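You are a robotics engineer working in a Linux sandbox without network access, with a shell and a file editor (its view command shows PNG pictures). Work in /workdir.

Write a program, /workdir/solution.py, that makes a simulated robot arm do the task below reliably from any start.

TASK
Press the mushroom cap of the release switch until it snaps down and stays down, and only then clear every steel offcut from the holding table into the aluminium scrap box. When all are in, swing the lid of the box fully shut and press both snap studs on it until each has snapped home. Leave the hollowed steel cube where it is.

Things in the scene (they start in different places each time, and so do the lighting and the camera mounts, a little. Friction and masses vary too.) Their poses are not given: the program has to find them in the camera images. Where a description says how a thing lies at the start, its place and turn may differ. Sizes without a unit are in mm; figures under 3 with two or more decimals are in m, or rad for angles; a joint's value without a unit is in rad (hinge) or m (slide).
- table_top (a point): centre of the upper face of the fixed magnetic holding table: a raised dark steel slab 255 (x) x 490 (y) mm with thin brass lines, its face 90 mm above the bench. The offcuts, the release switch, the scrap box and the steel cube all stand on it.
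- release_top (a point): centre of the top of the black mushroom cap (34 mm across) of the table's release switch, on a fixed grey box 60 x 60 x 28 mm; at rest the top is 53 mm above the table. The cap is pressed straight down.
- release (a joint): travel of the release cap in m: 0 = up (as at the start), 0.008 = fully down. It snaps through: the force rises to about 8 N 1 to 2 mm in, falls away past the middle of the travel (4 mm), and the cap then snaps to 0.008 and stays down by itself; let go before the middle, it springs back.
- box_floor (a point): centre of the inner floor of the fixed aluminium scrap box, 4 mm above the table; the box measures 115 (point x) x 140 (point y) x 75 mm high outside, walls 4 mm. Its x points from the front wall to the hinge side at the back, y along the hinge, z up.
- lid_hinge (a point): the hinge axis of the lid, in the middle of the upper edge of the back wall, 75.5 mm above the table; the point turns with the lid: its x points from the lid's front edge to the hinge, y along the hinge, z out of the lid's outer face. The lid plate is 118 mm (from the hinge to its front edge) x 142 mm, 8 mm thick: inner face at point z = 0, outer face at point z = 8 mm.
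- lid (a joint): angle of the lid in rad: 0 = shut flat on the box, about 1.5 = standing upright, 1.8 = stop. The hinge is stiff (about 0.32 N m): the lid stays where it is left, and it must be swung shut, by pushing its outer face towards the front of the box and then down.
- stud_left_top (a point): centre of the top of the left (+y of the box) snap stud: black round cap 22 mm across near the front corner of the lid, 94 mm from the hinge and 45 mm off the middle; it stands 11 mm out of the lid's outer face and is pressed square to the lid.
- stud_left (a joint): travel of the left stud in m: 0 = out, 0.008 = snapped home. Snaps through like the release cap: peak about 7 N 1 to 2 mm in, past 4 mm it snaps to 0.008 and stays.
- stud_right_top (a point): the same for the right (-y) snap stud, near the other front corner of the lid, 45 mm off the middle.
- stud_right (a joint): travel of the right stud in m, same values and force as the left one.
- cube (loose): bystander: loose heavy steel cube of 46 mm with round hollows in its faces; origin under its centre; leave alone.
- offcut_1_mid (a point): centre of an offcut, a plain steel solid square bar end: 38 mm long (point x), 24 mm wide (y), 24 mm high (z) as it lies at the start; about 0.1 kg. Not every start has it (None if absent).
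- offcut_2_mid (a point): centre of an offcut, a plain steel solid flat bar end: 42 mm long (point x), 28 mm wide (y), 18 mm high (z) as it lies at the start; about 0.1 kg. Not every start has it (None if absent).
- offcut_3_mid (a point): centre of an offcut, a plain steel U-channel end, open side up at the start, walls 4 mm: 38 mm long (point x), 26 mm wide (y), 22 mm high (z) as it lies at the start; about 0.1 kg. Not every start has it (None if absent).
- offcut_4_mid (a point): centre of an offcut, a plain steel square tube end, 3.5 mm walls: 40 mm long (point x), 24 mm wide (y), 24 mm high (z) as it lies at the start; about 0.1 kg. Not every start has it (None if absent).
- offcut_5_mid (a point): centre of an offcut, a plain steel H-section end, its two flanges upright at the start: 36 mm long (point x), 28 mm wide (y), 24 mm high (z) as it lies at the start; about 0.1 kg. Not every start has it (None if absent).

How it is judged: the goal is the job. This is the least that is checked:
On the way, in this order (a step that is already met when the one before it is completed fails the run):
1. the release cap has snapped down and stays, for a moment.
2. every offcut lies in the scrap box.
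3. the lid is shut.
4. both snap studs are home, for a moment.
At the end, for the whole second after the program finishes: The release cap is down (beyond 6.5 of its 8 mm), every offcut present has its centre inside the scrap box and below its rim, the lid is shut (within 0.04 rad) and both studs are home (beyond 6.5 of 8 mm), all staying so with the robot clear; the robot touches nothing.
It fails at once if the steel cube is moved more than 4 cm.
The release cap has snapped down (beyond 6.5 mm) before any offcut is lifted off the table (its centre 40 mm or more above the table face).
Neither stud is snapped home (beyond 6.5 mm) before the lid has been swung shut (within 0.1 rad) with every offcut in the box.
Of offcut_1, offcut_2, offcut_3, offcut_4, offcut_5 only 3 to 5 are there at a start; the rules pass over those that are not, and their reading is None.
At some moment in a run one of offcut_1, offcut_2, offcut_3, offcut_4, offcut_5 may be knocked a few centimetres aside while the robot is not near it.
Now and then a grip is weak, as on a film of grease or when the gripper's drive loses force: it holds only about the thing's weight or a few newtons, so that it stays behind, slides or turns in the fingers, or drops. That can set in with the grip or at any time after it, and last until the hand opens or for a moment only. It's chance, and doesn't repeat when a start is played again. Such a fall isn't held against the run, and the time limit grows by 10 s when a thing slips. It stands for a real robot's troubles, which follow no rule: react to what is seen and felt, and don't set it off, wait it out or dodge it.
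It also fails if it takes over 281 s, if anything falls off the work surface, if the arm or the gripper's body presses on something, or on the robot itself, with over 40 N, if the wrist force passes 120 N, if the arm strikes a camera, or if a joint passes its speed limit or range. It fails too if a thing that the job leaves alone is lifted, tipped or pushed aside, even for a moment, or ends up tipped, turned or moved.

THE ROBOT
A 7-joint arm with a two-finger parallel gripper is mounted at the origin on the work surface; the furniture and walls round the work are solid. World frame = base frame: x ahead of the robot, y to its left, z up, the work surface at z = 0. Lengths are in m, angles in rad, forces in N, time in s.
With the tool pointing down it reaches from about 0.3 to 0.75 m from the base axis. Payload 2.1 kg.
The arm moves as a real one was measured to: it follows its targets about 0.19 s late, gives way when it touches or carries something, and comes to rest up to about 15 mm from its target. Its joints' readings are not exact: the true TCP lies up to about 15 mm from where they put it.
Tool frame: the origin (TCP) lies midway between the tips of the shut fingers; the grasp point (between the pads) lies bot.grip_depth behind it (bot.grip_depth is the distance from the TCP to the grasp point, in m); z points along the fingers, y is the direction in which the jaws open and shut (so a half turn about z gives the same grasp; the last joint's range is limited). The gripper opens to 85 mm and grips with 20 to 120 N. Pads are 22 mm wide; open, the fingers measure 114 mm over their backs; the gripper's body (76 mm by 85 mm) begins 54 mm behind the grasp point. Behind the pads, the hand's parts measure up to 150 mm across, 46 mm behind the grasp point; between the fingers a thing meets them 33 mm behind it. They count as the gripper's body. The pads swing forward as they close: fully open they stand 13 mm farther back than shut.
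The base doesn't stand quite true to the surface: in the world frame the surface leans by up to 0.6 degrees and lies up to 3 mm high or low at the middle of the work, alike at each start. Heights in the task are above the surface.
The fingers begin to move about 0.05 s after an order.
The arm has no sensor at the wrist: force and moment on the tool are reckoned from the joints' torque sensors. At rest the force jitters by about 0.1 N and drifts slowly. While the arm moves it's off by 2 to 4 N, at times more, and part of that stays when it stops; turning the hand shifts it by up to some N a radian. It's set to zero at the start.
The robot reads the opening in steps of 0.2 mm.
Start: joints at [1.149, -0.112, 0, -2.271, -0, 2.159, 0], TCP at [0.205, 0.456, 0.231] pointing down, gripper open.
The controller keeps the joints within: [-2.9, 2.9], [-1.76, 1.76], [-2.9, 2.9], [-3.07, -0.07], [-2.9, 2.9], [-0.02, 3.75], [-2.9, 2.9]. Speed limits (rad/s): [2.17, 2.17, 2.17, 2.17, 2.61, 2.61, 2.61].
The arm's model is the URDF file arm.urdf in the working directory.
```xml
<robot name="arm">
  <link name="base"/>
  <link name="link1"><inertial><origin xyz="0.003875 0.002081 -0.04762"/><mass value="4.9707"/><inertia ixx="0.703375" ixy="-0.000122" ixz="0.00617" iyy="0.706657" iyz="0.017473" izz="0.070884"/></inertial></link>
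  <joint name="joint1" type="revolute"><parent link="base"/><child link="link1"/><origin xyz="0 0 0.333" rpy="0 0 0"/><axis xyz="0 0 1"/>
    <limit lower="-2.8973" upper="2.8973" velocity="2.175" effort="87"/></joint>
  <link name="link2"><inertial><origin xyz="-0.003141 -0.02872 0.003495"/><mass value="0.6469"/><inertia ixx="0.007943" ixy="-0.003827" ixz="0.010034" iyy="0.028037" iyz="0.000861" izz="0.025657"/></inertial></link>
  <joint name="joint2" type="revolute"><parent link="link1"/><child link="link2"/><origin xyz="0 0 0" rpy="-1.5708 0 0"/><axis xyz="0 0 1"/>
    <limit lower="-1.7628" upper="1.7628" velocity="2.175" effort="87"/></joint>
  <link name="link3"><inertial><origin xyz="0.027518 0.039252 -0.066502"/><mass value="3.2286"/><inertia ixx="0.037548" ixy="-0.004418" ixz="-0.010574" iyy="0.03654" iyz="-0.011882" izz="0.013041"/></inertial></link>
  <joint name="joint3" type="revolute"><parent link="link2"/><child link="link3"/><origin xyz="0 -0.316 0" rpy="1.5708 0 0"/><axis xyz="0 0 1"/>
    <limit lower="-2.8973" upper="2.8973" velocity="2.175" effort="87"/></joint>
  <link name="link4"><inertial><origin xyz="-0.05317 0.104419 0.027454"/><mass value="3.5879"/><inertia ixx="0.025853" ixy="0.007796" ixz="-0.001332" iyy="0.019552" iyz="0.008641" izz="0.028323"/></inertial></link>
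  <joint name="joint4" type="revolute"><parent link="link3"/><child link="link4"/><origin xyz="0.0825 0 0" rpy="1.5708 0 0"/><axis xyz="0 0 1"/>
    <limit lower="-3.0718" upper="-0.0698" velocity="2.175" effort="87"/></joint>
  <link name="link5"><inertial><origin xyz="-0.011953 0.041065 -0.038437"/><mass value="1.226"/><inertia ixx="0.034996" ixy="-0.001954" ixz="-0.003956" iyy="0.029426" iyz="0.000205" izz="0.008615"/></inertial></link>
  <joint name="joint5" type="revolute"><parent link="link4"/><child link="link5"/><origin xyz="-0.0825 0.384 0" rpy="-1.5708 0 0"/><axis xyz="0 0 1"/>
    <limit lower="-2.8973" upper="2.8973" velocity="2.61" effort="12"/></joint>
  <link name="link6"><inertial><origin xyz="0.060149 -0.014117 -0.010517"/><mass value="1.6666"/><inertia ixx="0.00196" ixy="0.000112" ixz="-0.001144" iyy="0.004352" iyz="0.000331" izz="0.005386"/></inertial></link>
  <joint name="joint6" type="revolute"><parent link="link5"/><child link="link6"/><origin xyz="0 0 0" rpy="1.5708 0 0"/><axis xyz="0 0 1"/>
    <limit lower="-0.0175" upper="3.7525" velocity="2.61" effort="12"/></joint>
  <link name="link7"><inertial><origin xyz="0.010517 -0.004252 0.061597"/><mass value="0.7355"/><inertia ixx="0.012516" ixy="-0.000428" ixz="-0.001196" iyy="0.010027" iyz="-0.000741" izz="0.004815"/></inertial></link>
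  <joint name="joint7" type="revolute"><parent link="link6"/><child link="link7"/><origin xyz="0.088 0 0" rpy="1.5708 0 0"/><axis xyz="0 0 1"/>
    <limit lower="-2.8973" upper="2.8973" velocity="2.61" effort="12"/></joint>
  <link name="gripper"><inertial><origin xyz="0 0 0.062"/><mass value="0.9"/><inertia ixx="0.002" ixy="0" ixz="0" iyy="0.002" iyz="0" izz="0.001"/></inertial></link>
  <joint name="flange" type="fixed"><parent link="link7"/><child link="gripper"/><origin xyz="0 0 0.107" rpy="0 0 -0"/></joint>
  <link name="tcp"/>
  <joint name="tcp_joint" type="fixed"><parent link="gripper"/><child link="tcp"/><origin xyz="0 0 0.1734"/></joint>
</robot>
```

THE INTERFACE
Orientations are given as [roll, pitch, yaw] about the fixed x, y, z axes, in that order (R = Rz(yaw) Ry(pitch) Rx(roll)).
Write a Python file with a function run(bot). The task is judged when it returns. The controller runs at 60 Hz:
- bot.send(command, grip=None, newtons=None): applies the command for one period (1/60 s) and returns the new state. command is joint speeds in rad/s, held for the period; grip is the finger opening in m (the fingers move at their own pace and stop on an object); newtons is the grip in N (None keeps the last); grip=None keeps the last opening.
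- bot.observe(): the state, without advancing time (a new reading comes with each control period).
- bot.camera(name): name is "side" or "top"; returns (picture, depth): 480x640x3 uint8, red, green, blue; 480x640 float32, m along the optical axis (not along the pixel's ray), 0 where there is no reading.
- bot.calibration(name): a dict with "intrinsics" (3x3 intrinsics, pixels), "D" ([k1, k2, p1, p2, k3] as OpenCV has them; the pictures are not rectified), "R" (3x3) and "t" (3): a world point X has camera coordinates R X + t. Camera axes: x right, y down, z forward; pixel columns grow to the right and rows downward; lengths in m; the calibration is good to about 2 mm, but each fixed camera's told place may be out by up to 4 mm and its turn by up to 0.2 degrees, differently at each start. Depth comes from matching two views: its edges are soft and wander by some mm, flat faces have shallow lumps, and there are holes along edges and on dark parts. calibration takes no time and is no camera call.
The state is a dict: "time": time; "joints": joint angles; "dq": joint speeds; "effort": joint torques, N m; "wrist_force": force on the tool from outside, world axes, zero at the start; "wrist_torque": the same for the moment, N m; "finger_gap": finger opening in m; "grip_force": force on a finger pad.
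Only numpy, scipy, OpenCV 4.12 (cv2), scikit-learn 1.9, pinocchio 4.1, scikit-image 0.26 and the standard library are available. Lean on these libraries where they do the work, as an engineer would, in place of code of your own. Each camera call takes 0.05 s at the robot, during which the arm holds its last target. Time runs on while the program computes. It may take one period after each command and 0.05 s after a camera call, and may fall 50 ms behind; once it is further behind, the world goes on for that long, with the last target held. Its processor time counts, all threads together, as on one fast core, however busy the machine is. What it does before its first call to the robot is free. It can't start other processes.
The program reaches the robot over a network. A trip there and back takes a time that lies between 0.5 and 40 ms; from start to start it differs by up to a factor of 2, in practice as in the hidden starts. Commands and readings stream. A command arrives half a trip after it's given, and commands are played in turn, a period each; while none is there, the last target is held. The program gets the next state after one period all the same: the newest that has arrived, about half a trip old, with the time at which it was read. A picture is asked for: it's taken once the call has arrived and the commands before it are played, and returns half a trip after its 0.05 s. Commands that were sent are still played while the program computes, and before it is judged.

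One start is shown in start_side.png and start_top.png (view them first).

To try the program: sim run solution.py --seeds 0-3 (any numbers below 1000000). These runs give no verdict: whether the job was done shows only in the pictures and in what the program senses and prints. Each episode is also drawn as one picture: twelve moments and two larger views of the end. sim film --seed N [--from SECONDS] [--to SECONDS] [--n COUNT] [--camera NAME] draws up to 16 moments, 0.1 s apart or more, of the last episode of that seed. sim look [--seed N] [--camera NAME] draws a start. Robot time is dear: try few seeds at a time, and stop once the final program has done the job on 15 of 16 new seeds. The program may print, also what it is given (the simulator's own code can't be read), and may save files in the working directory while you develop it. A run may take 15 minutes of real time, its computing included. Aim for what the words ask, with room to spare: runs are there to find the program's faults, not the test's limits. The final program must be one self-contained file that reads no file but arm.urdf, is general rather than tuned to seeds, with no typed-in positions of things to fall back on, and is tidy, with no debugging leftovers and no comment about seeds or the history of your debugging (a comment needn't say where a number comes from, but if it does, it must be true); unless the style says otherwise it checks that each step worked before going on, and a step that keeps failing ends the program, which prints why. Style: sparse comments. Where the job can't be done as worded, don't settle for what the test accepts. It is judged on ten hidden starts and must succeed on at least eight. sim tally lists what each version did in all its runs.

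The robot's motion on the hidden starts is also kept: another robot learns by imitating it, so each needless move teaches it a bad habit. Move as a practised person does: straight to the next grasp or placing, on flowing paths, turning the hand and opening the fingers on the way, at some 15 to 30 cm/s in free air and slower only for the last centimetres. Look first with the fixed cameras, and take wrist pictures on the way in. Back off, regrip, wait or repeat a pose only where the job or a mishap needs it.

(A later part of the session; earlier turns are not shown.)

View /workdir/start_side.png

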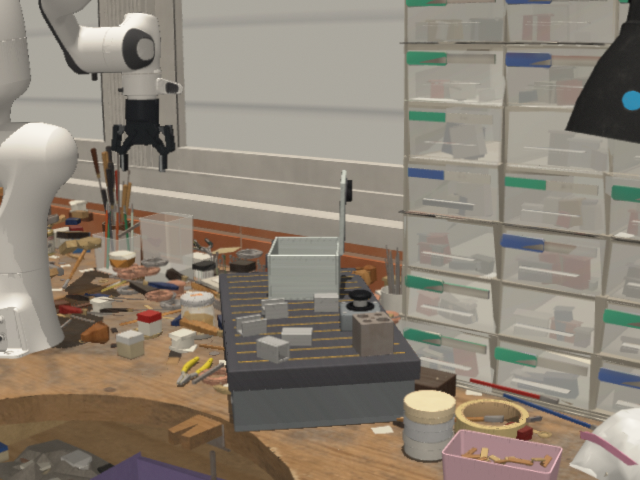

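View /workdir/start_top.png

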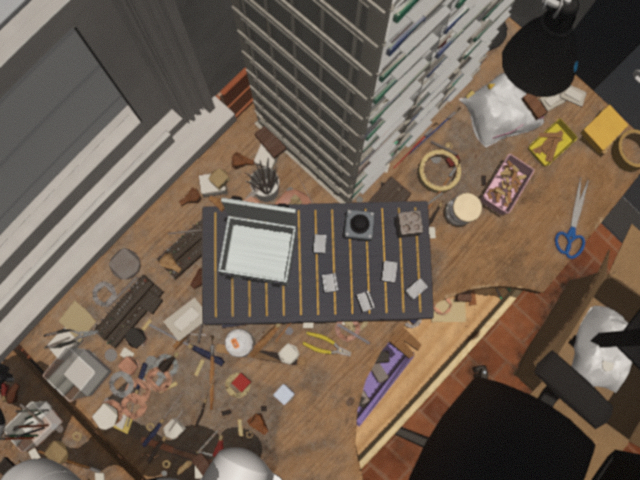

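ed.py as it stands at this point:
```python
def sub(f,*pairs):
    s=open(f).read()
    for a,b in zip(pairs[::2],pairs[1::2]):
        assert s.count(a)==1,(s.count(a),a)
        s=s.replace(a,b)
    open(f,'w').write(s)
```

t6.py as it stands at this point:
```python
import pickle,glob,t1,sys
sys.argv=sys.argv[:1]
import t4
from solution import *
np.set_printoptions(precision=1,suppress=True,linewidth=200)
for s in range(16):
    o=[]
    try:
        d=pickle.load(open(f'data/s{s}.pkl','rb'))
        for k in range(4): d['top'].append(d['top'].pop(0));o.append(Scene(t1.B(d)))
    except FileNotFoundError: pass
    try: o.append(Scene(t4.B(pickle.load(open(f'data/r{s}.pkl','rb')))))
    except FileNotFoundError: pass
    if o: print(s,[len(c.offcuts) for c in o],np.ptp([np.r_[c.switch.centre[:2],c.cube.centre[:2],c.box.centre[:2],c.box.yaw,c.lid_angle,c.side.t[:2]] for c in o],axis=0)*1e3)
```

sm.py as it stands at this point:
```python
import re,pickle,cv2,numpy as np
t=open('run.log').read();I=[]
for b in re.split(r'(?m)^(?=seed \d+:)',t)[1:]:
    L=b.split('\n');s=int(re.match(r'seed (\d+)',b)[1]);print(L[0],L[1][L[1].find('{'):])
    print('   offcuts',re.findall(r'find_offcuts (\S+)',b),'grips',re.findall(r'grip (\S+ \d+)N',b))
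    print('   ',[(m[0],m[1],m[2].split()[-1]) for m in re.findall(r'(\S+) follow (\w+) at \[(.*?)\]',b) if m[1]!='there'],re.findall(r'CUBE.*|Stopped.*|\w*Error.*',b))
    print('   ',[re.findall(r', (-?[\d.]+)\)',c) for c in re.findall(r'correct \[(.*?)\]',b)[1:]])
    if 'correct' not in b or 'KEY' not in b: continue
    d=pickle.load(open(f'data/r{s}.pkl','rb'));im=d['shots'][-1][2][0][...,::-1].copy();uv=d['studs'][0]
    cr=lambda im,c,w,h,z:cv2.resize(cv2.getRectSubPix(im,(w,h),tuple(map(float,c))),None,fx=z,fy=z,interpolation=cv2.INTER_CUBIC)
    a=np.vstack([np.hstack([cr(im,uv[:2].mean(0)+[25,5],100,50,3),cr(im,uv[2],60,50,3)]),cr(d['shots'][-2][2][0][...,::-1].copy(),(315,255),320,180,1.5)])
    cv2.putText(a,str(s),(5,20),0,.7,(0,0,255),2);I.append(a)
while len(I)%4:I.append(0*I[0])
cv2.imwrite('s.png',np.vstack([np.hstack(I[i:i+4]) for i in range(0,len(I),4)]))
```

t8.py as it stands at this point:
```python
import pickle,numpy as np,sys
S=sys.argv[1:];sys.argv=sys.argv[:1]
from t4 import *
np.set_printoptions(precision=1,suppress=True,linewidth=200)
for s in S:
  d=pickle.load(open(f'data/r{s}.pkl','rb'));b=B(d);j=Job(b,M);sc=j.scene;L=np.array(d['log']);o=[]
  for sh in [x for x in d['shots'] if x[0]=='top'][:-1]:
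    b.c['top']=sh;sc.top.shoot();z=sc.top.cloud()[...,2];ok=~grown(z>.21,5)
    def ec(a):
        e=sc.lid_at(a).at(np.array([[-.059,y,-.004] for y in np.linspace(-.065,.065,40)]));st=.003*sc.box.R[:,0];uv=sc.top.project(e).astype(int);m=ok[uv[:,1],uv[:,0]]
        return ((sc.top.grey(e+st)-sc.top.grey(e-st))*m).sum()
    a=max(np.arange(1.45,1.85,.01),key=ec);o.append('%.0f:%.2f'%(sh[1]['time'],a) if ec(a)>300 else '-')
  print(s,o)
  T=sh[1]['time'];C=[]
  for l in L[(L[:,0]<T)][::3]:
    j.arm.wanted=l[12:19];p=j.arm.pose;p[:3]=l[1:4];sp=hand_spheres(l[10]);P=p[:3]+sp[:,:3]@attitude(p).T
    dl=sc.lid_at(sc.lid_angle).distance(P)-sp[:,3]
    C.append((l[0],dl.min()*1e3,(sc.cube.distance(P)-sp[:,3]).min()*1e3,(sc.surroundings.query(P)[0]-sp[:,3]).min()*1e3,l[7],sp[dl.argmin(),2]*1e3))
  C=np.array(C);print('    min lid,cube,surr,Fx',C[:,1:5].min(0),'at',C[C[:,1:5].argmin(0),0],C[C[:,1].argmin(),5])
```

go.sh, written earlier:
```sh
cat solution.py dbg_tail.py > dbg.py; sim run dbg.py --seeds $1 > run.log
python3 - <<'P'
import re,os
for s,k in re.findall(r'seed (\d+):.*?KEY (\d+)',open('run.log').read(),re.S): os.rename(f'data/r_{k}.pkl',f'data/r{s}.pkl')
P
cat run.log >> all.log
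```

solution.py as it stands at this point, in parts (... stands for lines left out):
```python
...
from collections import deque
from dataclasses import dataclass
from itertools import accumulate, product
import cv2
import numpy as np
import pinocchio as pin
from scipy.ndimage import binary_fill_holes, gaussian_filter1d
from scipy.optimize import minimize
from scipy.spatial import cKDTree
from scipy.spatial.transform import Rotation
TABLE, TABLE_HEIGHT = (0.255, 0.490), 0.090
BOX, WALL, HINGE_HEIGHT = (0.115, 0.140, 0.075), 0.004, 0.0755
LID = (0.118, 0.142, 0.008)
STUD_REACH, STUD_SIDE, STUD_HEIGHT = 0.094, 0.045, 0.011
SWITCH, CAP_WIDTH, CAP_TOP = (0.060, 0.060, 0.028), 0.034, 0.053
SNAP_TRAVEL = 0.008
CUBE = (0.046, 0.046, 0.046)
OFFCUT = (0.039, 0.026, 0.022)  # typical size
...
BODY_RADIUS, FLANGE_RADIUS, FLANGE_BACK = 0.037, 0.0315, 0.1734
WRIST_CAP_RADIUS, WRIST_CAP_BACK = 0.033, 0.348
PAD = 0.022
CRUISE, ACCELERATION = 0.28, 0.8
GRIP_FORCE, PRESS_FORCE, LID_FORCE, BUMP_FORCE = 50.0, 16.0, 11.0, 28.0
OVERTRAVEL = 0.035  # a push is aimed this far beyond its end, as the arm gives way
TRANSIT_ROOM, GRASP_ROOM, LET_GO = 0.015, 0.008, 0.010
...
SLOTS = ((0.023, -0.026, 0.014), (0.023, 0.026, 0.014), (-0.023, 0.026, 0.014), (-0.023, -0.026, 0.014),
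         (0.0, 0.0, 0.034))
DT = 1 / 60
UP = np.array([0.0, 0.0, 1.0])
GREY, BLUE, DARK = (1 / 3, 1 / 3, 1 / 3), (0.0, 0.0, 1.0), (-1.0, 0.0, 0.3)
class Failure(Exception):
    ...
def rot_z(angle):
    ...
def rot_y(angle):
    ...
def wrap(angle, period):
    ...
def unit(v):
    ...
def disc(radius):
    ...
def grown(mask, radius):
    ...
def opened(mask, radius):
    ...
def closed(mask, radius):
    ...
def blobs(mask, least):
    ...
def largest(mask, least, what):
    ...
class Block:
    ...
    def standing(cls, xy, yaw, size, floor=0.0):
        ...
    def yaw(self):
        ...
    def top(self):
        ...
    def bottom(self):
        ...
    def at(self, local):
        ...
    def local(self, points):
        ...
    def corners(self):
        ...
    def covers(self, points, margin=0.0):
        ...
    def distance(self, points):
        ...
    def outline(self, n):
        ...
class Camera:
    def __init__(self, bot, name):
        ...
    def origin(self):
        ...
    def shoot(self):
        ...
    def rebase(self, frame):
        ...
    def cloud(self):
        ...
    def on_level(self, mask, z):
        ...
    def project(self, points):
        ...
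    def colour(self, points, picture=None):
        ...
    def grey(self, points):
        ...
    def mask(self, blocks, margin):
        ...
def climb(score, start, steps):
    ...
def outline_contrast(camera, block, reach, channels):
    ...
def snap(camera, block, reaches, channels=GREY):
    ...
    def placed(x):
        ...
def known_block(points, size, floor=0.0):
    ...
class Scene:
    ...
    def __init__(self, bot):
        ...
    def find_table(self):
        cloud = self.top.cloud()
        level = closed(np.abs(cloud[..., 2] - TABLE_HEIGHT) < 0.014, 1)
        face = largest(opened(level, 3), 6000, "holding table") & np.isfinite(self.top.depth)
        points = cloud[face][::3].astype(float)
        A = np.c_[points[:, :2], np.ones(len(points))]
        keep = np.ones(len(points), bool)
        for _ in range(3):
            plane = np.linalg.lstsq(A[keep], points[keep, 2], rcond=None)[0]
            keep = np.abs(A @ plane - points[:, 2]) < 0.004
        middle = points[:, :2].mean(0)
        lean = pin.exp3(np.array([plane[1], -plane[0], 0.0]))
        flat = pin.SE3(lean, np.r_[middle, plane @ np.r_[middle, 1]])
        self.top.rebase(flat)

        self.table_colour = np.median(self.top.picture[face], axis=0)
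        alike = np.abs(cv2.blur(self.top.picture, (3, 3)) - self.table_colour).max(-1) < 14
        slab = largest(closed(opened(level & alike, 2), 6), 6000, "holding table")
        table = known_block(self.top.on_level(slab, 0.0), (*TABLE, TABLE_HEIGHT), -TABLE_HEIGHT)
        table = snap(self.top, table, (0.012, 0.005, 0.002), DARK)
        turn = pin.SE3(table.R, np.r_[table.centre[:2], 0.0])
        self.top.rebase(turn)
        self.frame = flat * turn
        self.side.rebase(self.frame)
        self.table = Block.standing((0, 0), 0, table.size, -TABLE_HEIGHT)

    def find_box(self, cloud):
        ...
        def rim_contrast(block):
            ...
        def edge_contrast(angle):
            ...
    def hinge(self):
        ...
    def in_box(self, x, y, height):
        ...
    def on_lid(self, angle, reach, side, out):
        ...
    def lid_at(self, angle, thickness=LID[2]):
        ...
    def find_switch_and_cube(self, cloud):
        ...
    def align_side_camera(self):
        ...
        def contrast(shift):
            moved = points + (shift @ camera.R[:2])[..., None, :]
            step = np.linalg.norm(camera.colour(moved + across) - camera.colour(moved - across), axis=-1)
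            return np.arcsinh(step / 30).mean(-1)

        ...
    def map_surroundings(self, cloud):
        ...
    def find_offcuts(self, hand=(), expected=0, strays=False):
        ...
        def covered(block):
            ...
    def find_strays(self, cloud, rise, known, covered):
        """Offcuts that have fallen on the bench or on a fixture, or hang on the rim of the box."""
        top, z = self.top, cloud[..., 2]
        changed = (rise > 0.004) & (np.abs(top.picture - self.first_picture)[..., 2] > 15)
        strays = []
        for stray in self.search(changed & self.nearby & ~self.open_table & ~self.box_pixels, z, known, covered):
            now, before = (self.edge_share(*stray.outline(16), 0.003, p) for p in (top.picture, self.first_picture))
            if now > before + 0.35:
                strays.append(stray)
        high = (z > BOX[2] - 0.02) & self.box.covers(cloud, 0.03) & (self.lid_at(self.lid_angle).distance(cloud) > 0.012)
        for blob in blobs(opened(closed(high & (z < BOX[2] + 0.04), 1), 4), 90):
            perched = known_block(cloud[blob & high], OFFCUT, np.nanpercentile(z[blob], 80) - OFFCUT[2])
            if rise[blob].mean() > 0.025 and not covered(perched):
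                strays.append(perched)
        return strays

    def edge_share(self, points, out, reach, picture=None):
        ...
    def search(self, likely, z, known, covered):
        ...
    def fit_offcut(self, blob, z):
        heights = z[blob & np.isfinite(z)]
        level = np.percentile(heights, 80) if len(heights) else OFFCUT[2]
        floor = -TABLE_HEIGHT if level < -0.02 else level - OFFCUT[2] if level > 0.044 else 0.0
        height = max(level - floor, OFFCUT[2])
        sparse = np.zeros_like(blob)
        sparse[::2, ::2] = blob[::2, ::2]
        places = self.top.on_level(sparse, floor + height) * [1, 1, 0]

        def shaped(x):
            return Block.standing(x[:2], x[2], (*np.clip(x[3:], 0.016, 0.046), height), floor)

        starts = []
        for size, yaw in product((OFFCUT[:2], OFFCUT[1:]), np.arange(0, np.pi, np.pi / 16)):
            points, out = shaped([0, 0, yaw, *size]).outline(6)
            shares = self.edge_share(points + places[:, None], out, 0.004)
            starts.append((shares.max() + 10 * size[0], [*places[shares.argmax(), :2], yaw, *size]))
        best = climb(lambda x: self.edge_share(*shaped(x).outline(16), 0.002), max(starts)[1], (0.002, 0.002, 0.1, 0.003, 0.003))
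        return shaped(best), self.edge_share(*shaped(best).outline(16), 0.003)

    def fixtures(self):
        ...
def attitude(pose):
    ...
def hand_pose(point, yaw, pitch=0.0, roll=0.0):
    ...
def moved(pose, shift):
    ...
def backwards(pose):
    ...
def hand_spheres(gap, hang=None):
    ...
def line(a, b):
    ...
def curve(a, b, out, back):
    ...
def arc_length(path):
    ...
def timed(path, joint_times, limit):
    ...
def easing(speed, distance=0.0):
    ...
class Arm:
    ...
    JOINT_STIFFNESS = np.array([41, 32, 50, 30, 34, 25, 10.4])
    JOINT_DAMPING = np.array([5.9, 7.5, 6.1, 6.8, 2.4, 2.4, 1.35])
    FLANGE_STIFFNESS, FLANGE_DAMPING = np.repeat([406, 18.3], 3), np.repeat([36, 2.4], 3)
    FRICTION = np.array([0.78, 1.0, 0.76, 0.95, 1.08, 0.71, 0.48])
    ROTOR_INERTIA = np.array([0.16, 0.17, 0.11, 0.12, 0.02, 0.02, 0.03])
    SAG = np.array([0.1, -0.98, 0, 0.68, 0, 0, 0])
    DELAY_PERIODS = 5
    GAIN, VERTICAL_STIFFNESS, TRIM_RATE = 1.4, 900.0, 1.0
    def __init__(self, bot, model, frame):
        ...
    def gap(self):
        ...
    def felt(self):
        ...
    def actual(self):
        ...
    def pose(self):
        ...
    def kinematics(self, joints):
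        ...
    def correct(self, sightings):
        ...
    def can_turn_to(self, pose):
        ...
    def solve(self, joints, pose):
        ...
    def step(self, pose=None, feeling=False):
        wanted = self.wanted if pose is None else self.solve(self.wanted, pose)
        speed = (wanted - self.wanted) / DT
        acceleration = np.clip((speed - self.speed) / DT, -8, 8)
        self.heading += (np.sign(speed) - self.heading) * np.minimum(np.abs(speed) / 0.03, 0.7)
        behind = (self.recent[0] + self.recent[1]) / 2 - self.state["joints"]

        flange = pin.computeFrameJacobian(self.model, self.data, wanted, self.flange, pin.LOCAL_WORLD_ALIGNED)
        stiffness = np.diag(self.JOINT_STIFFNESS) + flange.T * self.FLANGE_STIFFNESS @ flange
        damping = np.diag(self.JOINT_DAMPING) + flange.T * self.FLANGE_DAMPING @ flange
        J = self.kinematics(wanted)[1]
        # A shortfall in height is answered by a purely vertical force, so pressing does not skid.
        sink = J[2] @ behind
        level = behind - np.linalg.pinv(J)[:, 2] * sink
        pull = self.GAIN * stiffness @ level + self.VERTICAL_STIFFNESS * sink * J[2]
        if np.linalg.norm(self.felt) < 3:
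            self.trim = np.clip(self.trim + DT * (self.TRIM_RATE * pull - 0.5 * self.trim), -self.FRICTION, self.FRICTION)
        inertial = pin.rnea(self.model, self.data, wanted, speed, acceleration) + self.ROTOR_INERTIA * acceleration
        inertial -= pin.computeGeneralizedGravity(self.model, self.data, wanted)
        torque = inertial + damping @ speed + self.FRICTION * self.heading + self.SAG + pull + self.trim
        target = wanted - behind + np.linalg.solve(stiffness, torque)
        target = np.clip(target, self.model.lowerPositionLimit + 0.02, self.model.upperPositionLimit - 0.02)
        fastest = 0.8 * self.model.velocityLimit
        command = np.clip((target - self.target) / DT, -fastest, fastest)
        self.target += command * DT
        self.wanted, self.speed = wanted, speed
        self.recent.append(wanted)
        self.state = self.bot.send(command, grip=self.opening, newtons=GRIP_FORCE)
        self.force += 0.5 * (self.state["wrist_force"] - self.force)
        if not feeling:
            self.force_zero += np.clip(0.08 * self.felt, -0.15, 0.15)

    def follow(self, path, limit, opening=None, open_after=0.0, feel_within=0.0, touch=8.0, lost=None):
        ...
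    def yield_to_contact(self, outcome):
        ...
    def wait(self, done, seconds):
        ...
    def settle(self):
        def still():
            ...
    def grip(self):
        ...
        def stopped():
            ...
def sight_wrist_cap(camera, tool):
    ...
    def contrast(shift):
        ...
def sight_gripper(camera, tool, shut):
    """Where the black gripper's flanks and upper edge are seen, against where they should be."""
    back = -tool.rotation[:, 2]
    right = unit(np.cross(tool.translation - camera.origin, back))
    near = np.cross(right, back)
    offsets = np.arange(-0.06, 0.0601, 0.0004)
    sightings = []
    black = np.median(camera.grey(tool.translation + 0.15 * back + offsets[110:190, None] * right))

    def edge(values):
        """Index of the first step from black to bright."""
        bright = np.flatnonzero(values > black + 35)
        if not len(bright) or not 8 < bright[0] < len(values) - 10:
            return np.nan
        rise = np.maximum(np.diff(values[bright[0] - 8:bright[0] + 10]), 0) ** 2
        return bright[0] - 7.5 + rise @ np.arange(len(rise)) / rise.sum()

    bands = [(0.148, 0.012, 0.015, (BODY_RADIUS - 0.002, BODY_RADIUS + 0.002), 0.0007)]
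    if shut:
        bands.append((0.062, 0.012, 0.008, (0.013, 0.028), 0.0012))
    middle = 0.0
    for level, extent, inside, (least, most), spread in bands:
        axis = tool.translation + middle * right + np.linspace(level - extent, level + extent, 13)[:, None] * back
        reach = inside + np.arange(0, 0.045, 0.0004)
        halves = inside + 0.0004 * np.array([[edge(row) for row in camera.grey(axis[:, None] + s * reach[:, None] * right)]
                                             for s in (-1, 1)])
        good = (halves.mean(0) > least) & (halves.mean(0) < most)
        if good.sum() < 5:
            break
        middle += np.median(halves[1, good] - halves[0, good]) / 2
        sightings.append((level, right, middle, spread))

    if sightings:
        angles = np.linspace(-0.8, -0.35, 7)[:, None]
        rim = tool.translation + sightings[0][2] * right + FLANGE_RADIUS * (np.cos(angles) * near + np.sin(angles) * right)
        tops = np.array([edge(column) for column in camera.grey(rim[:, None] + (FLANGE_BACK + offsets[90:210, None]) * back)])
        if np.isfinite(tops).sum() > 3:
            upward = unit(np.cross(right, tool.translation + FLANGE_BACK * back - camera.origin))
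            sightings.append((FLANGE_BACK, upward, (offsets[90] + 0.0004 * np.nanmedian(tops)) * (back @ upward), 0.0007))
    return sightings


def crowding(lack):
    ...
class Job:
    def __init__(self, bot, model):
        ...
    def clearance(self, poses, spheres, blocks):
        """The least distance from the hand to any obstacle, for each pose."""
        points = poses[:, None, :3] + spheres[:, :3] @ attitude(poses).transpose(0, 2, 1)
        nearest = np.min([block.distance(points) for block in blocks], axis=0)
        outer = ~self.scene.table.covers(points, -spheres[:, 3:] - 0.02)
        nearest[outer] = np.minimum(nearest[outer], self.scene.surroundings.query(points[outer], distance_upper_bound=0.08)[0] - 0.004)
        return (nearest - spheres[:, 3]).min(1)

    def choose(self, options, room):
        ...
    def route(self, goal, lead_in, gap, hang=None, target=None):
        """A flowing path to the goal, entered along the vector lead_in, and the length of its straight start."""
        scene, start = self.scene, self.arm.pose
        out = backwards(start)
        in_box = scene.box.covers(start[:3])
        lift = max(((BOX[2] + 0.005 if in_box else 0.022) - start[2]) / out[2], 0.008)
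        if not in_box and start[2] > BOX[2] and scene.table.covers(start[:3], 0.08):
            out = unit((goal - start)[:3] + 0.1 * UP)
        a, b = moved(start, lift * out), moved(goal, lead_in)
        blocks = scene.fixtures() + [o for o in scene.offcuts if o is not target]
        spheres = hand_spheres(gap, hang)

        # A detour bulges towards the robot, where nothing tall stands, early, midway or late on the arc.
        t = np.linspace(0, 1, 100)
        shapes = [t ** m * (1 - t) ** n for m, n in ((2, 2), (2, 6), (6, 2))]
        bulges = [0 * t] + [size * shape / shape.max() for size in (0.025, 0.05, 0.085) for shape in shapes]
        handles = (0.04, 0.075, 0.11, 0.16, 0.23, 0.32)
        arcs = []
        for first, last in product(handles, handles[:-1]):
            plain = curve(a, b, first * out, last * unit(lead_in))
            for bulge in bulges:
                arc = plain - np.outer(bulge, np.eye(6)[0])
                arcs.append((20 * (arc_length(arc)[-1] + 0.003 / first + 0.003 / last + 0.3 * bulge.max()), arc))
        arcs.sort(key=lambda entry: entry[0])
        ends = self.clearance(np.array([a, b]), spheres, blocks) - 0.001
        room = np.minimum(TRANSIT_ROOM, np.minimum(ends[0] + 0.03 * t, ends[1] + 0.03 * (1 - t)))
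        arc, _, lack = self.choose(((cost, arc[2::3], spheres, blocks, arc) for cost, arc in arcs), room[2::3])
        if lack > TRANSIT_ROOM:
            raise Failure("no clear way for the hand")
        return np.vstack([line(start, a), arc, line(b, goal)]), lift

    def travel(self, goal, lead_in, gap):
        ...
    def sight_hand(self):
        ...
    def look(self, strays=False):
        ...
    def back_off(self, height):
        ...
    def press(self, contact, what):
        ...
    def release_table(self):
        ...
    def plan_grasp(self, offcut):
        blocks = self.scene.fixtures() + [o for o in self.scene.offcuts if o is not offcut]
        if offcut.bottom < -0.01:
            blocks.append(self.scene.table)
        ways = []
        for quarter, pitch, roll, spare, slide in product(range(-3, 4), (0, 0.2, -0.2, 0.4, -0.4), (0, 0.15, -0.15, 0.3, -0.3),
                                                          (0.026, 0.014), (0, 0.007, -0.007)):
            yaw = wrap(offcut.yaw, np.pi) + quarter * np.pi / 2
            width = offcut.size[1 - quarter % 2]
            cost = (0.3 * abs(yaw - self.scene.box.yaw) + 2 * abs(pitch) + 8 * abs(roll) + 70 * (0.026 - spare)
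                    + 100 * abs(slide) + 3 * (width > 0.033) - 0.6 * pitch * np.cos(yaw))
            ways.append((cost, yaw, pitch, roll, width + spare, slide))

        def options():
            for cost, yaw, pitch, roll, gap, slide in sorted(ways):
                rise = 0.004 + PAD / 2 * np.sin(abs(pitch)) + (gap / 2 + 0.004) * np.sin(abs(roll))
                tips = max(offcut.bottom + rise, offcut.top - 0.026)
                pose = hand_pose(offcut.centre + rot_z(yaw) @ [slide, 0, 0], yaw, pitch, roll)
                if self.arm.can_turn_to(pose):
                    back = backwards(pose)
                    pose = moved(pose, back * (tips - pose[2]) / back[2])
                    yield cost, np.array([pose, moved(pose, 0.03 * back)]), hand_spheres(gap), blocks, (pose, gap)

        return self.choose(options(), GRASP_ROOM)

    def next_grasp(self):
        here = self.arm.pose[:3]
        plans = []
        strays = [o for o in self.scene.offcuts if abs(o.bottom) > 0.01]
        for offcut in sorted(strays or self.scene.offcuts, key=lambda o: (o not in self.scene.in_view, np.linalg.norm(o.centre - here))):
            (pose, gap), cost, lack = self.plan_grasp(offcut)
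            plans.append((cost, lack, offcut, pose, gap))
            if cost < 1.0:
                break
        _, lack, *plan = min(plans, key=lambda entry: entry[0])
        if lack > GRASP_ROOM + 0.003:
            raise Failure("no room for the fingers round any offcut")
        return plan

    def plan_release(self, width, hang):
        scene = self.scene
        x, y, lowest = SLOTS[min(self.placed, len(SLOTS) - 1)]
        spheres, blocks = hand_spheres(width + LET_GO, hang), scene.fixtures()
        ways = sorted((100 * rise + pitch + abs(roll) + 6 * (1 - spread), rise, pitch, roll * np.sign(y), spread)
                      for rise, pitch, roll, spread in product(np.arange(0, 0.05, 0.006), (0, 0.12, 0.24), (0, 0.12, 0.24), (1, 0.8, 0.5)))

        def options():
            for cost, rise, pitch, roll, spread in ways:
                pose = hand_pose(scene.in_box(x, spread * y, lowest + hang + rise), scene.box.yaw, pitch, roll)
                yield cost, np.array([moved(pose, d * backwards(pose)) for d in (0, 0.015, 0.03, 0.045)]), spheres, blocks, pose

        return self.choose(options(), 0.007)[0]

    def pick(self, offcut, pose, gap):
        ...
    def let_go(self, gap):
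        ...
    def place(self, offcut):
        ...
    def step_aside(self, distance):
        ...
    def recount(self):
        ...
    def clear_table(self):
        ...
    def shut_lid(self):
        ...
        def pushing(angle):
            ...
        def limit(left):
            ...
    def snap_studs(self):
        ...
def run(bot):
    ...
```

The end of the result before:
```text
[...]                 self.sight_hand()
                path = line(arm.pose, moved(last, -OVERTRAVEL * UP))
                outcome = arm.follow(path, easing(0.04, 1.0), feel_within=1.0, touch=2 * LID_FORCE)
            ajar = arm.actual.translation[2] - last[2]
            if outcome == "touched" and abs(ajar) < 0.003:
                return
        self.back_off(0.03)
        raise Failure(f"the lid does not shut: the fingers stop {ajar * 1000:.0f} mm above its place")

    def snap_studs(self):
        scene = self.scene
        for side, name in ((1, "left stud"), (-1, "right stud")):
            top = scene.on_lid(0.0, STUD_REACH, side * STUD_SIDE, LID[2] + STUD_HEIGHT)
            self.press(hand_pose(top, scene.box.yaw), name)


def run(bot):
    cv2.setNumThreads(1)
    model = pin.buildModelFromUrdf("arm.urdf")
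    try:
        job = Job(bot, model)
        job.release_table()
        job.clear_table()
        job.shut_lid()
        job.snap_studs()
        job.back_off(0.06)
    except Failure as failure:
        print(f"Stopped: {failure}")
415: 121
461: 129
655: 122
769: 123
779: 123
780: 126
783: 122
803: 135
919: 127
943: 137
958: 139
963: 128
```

```bash
cd /workdir; python3 - <<'E'
from ed import sub
sub('solution.py','alike = np.abs(cv2.blur(self.top.picture, (3, 3)) - self.table_colour).max(-1) < 14','dark = (cv2.blur(self.top.picture, (3, 3)) - self.table_colour).max(-1) < 14','level & alike','level & dark',
'''            moved = points + (shift @ camera.R[:2])[..., None, :]
            step = np.linalg.norm(camera.colour(moved + across) - camera.colour(moved - across), axis=-1)''','''            edges = points + (shift @ camera.R[:2])[..., None, :]
            step = np.linalg.norm(camera.colour(edges + across) - camera.colour(edges - across), axis=-1)''',
'self.box.covers(cloud, 0.03) & (self.lid_at(self.lid_angle).distance(cloud) > 0.012)','self.box.covers(cloud, 0.03)\n        high &= self.lid_at(self.lid_angle).distance(cloud) > 0.012',
'        best = climb(lambda x: self.edge_share(*shaped(x).outline(16), 0.002), max(starts)[1], (0.002, 0.002, 0.1, 0.003, 0.003))','        steps = (0.002, 0.002, 0.1, 0.003, 0.003)\n        best = climb(lambda x: self.edge_share(*shaped(x).outline(16), 0.002), max(starts)[1], steps)',
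'            self.trim = np.clip(self.trim + DT * (self.TRIM_RATE * pull - 0.5 * self.trim), -self.FRICTION, self.FRICTION)','            trim = self.trim + DT * (self.TRIM_RATE * pull - 0.5 * self.trim)\n            self.trim = np.clip(trim, -self.FRICTION, self.FRICTION)',
'''        halves = inside + 0.0004 * np.array([[edge(row) for row in camera.grey(axis[:, None] + s * reach[:, None] * right)]
                                             for s in (-1, 1)])
''','''        flanks = [camera.grey(axis[:, None] + side * reach[:, None] * right) for side in (-1, 1)]
        halves = inside + 0.0004 * np.array([[edge(row) for row in flank] for flank in flanks])
''','''        rim = tool.translation + sightings[0][2] * right + FLANGE_RADIUS * (np.cos(angles) * near + np.sin(angles) * right)
        tops = np.array([edge(column) for column in camera.grey(rim[:, None] + (FLANGE_BACK + offsets[90:210, None]) * back)])
''','''        flange = tool.translation + FLANGE_BACK * back
        rim = flange + sightings[0][2] * right + FLANGE_RADIUS * (np.cos(angles) * near + np.sin(angles) * right)
        tops = np.array([edge(column) for column in camera.grey(rim[:, None] + offsets[:, None] * back)])
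''','''tool.translation + FLANGE_BACK * back - camera.origin))
            sightings.append((FLANGE_BACK, upward, (offsets[90] + 0.0004 * np.nanmedian(tops)) * (back @ upward), 0.0007))''','''flange - camera.origin))
            higher = offsets[0] + 0.0004 * np.nanmedian(tops)
            sightings.append((FLANGE_BACK, upward, higher * (back @ upward), 0.0007))''','np.arange(-0.06, 0.0601, 0.0004)','np.arange(-0.024, 0.024, 0.0004)','offsets[110:190, None] * right','offsets[:, None] * right',
'        nearest[outer] = np.minimum(nearest[outer], self.scene.surroundings.query(points[outer], distance_upper_bound=0.08)[0] - 0.004)','        to_surroundings = self.scene.surroundings.query(points[outer], distance_upper_bound=0.08)[0]\n        nearest[outer] = np.minimum(nearest[outer], to_surroundings - 0.004)',
'''        for quarter, pitch, roll, spare, slide in product(range(-3, 4), (0, 0.2, -0.2, 0.4, -0.4), (0, 0.15, -0.15, 0.3, -0.3),
                                                          (0.026, 0.014), (0, 0.007, -0.007)):''','''        pitches, rolls, slides = (0, 0.2, -0.2, 0.4, -0.4), (0, 0.15, -0.15, 0.3, -0.3), (0, 0.007, -0.007)
        for quarter, pitch, roll, spare, slide in product(range(-3, 4), pitches, rolls, (0.026, 0.014), slides):''',
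'''        here = self.arm.pose[:3]
        plans = []
        strays = [o for o in self.scene.offcuts if abs(o.bottom) > 0.01]
        for offcut in sorted(strays or self.scene.offcuts, key=lambda o: (o not in self.scene.in_view,''','''        scene, here = self.scene, self.arm.pose[:3]
        plans = []
        pending = [o for o in scene.offcuts if abs(o.bottom) > 0.01] or scene.offcuts  # strays come first
        for offcut in sorted(pending, key=lambda o: (o not in scene.in_view,''',
'        ways = sorted((100 * rise','        rises, leans = np.arange(0, 0.05, 0.006), (0, 0.12, 0.24)\n        ways = sorted((100 * rise','product(np.arange(0, 0.05, 0.006), (0, 0.12, 0.24), (0, 0.12, 0.24),','product(rises, leans, leans,',
'                yield cost, np.array([moved(pose, d * backwards(pose)) for d in (0, 0.015, 0.03, 0.045)]), spheres, blocks, pose','                way_in = np.array([moved(pose, d * backwards(pose)) for d in (0, 0.015, 0.03, 0.045)])\n                yield cost, way_in, spheres, blocks, pose',
'        for first, last in product(handles, handles[:-1]):','        for first, last in product(handles, handles):')
E
awk 'length>120' solution.py; OMP_NUM_THREADS=1 python3 t6.py && OMP_NUM_THREADS=1 python3 t1.py | grep -v B/R | cut -c1-90 && bash go.sh 100-107 && python3 sm.py && python3 t8.py $(seq 100 107)
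```

View /workdir/s.png

```text
0 [5, 5, 5, 5, 5] [0.2 0.6 0.2 0.6 0.3 0.5 2.3 4.1 0.1 0.2]
1 [4, 4, 4, 4, 4] [0.3 0.1 0.3 0.4 0.5 0.4 6.5 4.  0.4 0.1]
2 [4, 4, 4, 4, 4] [ 0.4  0.8  1.2  0.4  1.3  0.3 10.4  3.6  0.2  0.3]
3 [3, 3, 3, 3, 3] [ 0.6  0.6  0.1  0.6  1.1  0.4  6.8 11.4  0.2  1. ]
4 [4, 4, 4, 4, 4] [0.3 0.4 0.8 0.2 1.1 0.3 7.7 6.4 0.3 0.2]
5 [3, 3, 3, 3, 3] [0.5 0.1 0.4 0.3 0.6 0.3 1.8 5.  0.5 1.1]
6 [3, 3, 3, 3, 3] [0.2 0.4 0.2 0.4 0.5 0.4 4.2 3.9 0.2 2.3]
7 [4, 4, 4, 4, 4] [0.3 0.3 0.2 0.1 0.4 0.3 1.3 3.5 0.1 0.1]
8 [3, 3, 3, 3, 3] [0.2 0.3 0.6 0.3 0.6 0.4 4.3 3.8 0.5 1.7]
9 [5, 5, 5, 5, 5] [0.6 0.5 0.2 0.5 0.4 0.3 3.8 4.8 0.2 0.3]
10 [4, 4, 4, 4, 4] [0.2 0.1 0.2 0.2 0.3 0.2 2.3 6.9 0.1 0.2]
11 [3, 3, 3, 3, 3] [0.2 0.2 0.3 0.1 0.4 0.2 0.7 5.  0.1 0.2]
12 [5, 5, 5, 5, 5] [ 0.3  0.6  0.3  0.5  0.3  0.6  2.9 10.   0.3  0.4]
13 [4, 4, 4, 4, 4] [0.3 0.3 0.3 0.3 0.4 0.2 1.6 3.9 0.3 0.3]
14 [3] [0. 0. 0. 0. 0. 0. 0. 0. 0. 0.]
3 0.66 0.031 [ 475.8 -181.7   89.6] [-0.3 -0.5  0.2] lid 1.69 shift [2.1 5.5] 30681 [(42, 
5 0.67 0.036 [ 474.4 -177.8   88.2] [-0.2 -0.4  0.1] lid 1.67 shift [-1.9 -1.3] 31997 [(43
0 0.48 0.019 [ 478.3 -179.    87.4] [-0.3 -0.1  0.2] lid 1.58 shift [-3.   0.3] 30679 [(43
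1 0.42 0.014 [ 472.5 -174.9   91.5] [ 0.1 -0.3  0. ] lid 1.61 shift [7.5 7. ] 30042 [(37, 
2 0.66 0.024 [ 479.  -181.6   87.8] [-0.1 -0.6 -0.9] lid 1.65 shift [-4.8 -2.9] 30565 [(43
4 0.67 0.024 [ 471.2 -177.6   85.8] [-0.  -0.4  0.3] lid 1.67 shift [ 3.  -0.9] 31673 [(44
6 0.40 0.016 [ 476.5 -181.    91.1] [-0.3 -0.3  0.1] lid 1.72 shift [1.8 1.6] 31386 [(38, 
7 0.44 0.019 [ 477.3 -178.7   91.3] [-0.  -0.6  0.2] lid 1.57 shift [-4.6  3.8] 30523 [(43
8 0.42 0.018 [ 473.3 -179.    93.3] [-0.4 -0.   0.3] lid 1.73 shift [4.2 5.9] 31764 [(44, 
9 0.47 0.019 [ 480.9 -178.1   87.4] [-0.3 -0.2  0.1] lid 1.53 shift [-9.8 -0.8] 31457 [(38
10 0.46 0.021 [ 476.1 -177.6   87.6] [ 0.  -0.1 -0.2] lid 1.66 shift [-1.6 -3. ] 30962 [(4
11 0.48 0.021 [ 469.  -179.9   92. ] [-0.1 -0.2  0.3] lid 1.72 shift [5.3 0.4] 31992 [(40,
12 0.43 0.020 [ 475.4 -176.6   87.7] [-0.2 -0.2 -0.1] lid 1.53 shift [-5.1  2. ] 31717 [(4
13 0.42 0.018 [ 477.  -181.9   91.5] [-0.2 -0.3  0.5] lid 1.74 shift [-2.3  1.9] 30141 [(4
seed 100: ran (31.72 s, 0.47 s of it while the program computed) {'wrist_N': 25.16, 'joint_speed': 0.49}
   offcuts ['3/3', '2/3', '2/2', '1/1', '0/0'] grips ['23.0 50', '26.8 51', '23.0 51']
    [('5.44', 'touched', '45.'), ('24.34', 'touched', '86.7'), ('26.36', 'touched', '84.8'), ('27.84', 'touched', '88.2'), ('29.51', 'touched', '87.9')] ['CUBE [0. 0.] 0.0']
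    [['-0.2', '8.1', '-1.7', '-1.4', '-0.3'], ['2.7'], ['1.5', '-0.3', '-0.2', '0.4', '-2.0'], ['1.2', '-0.5', '0.0', '0.4', '-0.7']]
seed 101: ran (44.84 s, 2.29 s of it while the program computed) {'wrist_N': 22.13, 'joint_speed': 0.56}
   offcuts ['5/5', '1/5', '4/4', '3/3', '2/2', '1/1', '1/1', '0/0'] grips ['24.8 52', '27.0 49', '26.6 51', '23.2 51', '24.7 48']
    [('6.22', 'touched', '42.6'), ('27.13', 'touched', '76.'), ('39.35', 'touched', '84.5'), ('40.85', 'touched', '87.4'), ('42.53', 'touched', '87.')] ['CUBE [0. 0.] 0.0']
    [['1.2', '1.4', '0.3', '-0.7', '1.0'], ['4.1'], ['1.5', '-1.0', '-0.2', '0.1', '-2.1']]
seed 102: ran (36.18 s, 0.88 s of it while the program computed) {'wrist_N': 22.22, 'joint_speed': 0.57}
   offcuts ['3/3', '3/3', '2/2', '2/2', '1/1', '0/0'] grips ['27.0 50', '26.6 51', '26.8 51', '22.9 54']
    [('5.72', 'touched', '45.8'), ('14.82', 'lost', '69.'), ('30.73', 'touched', '84.9'), ('32.22', 'touched', '87.8'), ('33.88', 'touched', '87.7')] ['CUBE [0.  0.1] -0.2']
    [['4.0', '-1.9', '0.7', '0.6', '1.7'], ['-0.2'], ['1.2', '0.2', '-0.1', '0.9', '0.2']]
seed 103: ran (30.05 s, 0.62 s of it while the program computed) {'wrist_N': 20.94, 'joint_speed': 0.56}
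   offcuts ['3/3', '1/3', '2/2', '1/1', '0/0'] grips ['26.6 52', '22.9 52', '23.0 50']
    [('5.88', 'touched', '48.'), ('24.72', 'touched', '85.4'), ('26.20', 'touched', '88.3'), ('27.85', 'touched', '88.2')] ['CUBE [0.  0.1] 0.0']
    [['0.8', '-4.3', '-0.3', '1.4', '-3.1'], ['-3.0'], ['1.5', '-0.6', '-1.8', '-2.8', '1.1']]
seed 104: ran (36.15 s, 0.85 s of it while the program computed) {'wrist_N': 21.33, 'joint_speed': 0.56}
   offcuts ['4/4', '3/4', '3/3', '2/2', '1/1', '0/0'] grips ['22.9 52', '22.9 51', '26.6 52', '27.0 51']
    [('5.51', 'touched', '45.4'), ('30.69', 'touched', '84.3'), ('32.19', 'touched', '87.'), ('33.89', 'touched', '87.1')] ['CUBE [-0.  0.] 0.3']
    [['-1.9', '2.9', '-3.2', '-3.5', '-0.9'], ['-0.4'], ['0.5', '-0.3', '-0.2', '0.5', '-0.2']]
seed 105: ran (34.21 s, 0.78 s of it while the program computed) {'wrist_N': 21.09, 'joint_speed': 0.56}
   offcuts ['4/4', '2/4', '3/3', '2/2', '1/1', '0/0'] grips ['24.8 53', '22.9 52', '27.0 50', '26.6 52']
    [('5.97', 'touched', '47.2'), ('20.12', 'touched', '26.7'), ('28.81', 'touched', '84.5'), ('30.32', 'touched', '87.4'), ('32.01', 'touched', '87.3')] ['CUBE [-0.   0.1] -0.2']
    [['3.0', '-4.8', '-0.2', '0.9', '0.2'], ['-2.2'], ['0.8', '-0.7', '-0.7', '-1.6', '1.0']]
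seed 106: ran (40.25 s, 0.52 s of it while the program computed) {'wrist_N': 20.97, 'joint_speed': 0.56}
   offcuts ['5/5', '2/5', '4/4', '3/3', '2/2', '1/1', '0/0'] grips ['27.0 50', '22.9 51', '24.8 50', '26.6 52', '23.0 50']
    [('5.96', 'touched', '44.9'), ('25.73', 'touched', '31.9'), ('34.79', 'touched', '83.7'), ('36.33', 'touched', '86.4'), ('38.04', 'touched', '86.6')] ['CUBE [ 0.1 -0.3] -1.3']
    [['-0.5', '7.0', '-1.0', '1.3', '1.3'], ['0.1'], ['1.1', '-2.0', '-0.4', '1.4', '-0.5']]
seed 107: ran (43.05 s, 0.53 s of it while the program computed) {'wrist_N': 23.26, 'joint_speed': 0.56}
   offcuts ['5/5', '1/5', '4/4', '3/3', '2/2', '2/2', '1/1', '0/0'] grips ['26.8 51', '23.0 51', '25.0 50', '27.0 50', '27.0 50', '22.9 52']
    [('5.56', 'touched', '43.6'), ('23.11', 'lost', '82.3'), ('37.76', 'touched', '85.9'), ('39.21', 'touched', '88.9'), ('40.84', 'touched', '88.8')] ['CUBE [0.1 0.1] 0.1']
    [['0.9', '4.1', '-0.1', '0.0', '0.7'], ['4.1'], ['1.8', '-0.6', '0.0', '-1.4', '-2.8']]
100 ['0:1.64', '4:1.65', '5:1.64', '10:1.66', '15:1.65', '21:1.64', '-']
    min lid,cube,surr,Fx [ -8.8  35.8  32.2 -10.2] at [22.8  7.7  3.9  5.4] -6.273345371234569
101 ['0:1.67', '5:1.67', '6:1.67', '11:1.67', '17:1.67', '22:1.67', '29:1.67', '29:1.67', '36:1.72']
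    min lid,cube,surr,Fx [ 0.3  8.6 10.8 -6.4] at [30.6 32.1 24.8  6.2] -9.744238448330023
102 ['0:1.54', '4:1.54', '6:1.54', '11:1.67', '16:1.54', '21:1.54', '27:1.54']
    min lid,cube,surr,Fx [ 7.7  7.  19.4 -7.1] at [11.  23.8  1.7  5.8] -138.0
103 ['0:1.56', '5:1.56', '6:1.56', '11:1.83', '16:1.56', '21:1.56']
    min lid,cube,surr,Fx [ 5.1 14.6 31.  -6.2] at [15.5 13.1  3.8  5.9] -195.0
104 ['0:1.71', '4:1.71', '6:1.71', '11:1.71', '16:1.71', '21:1.71', '27:1.71']
    min lid,cube,surr,Fx [15.3 12.5 43.7 -3.1] at [21.3  7.7  4.  13.3] -195.0
105 ['0:1.66', '5:1.66', '6:1.66', '11:1.66', '15:1.66', '20:1.66', '25:1.66']
    min lid,cube,surr,Fx [12.  15.7 16.6 -3.7] at [20.4  7.7  1.7  6.1] -195.0
106 ['0:1.73', '5:1.73', '6:1.73', '-', '16:1.73', '21:1.73', '26:1.73', '-']
    min lid,cube,surr,Fx [ 5.2 37.9 28.7 -6.3] at [11.2 23.7  3.8  6. ] -138.0
107 ['0:1.55', '4:1.55', '6:1.55', '10:1.69', '15:1.55', '20:1.56', '25:1.55', '29:1.55', '-']
    min lid,cube,surr,Fx [  6.9  16.9  37.2 -11.1] at [14.6 31.8  4.   5.6] -195.0
```

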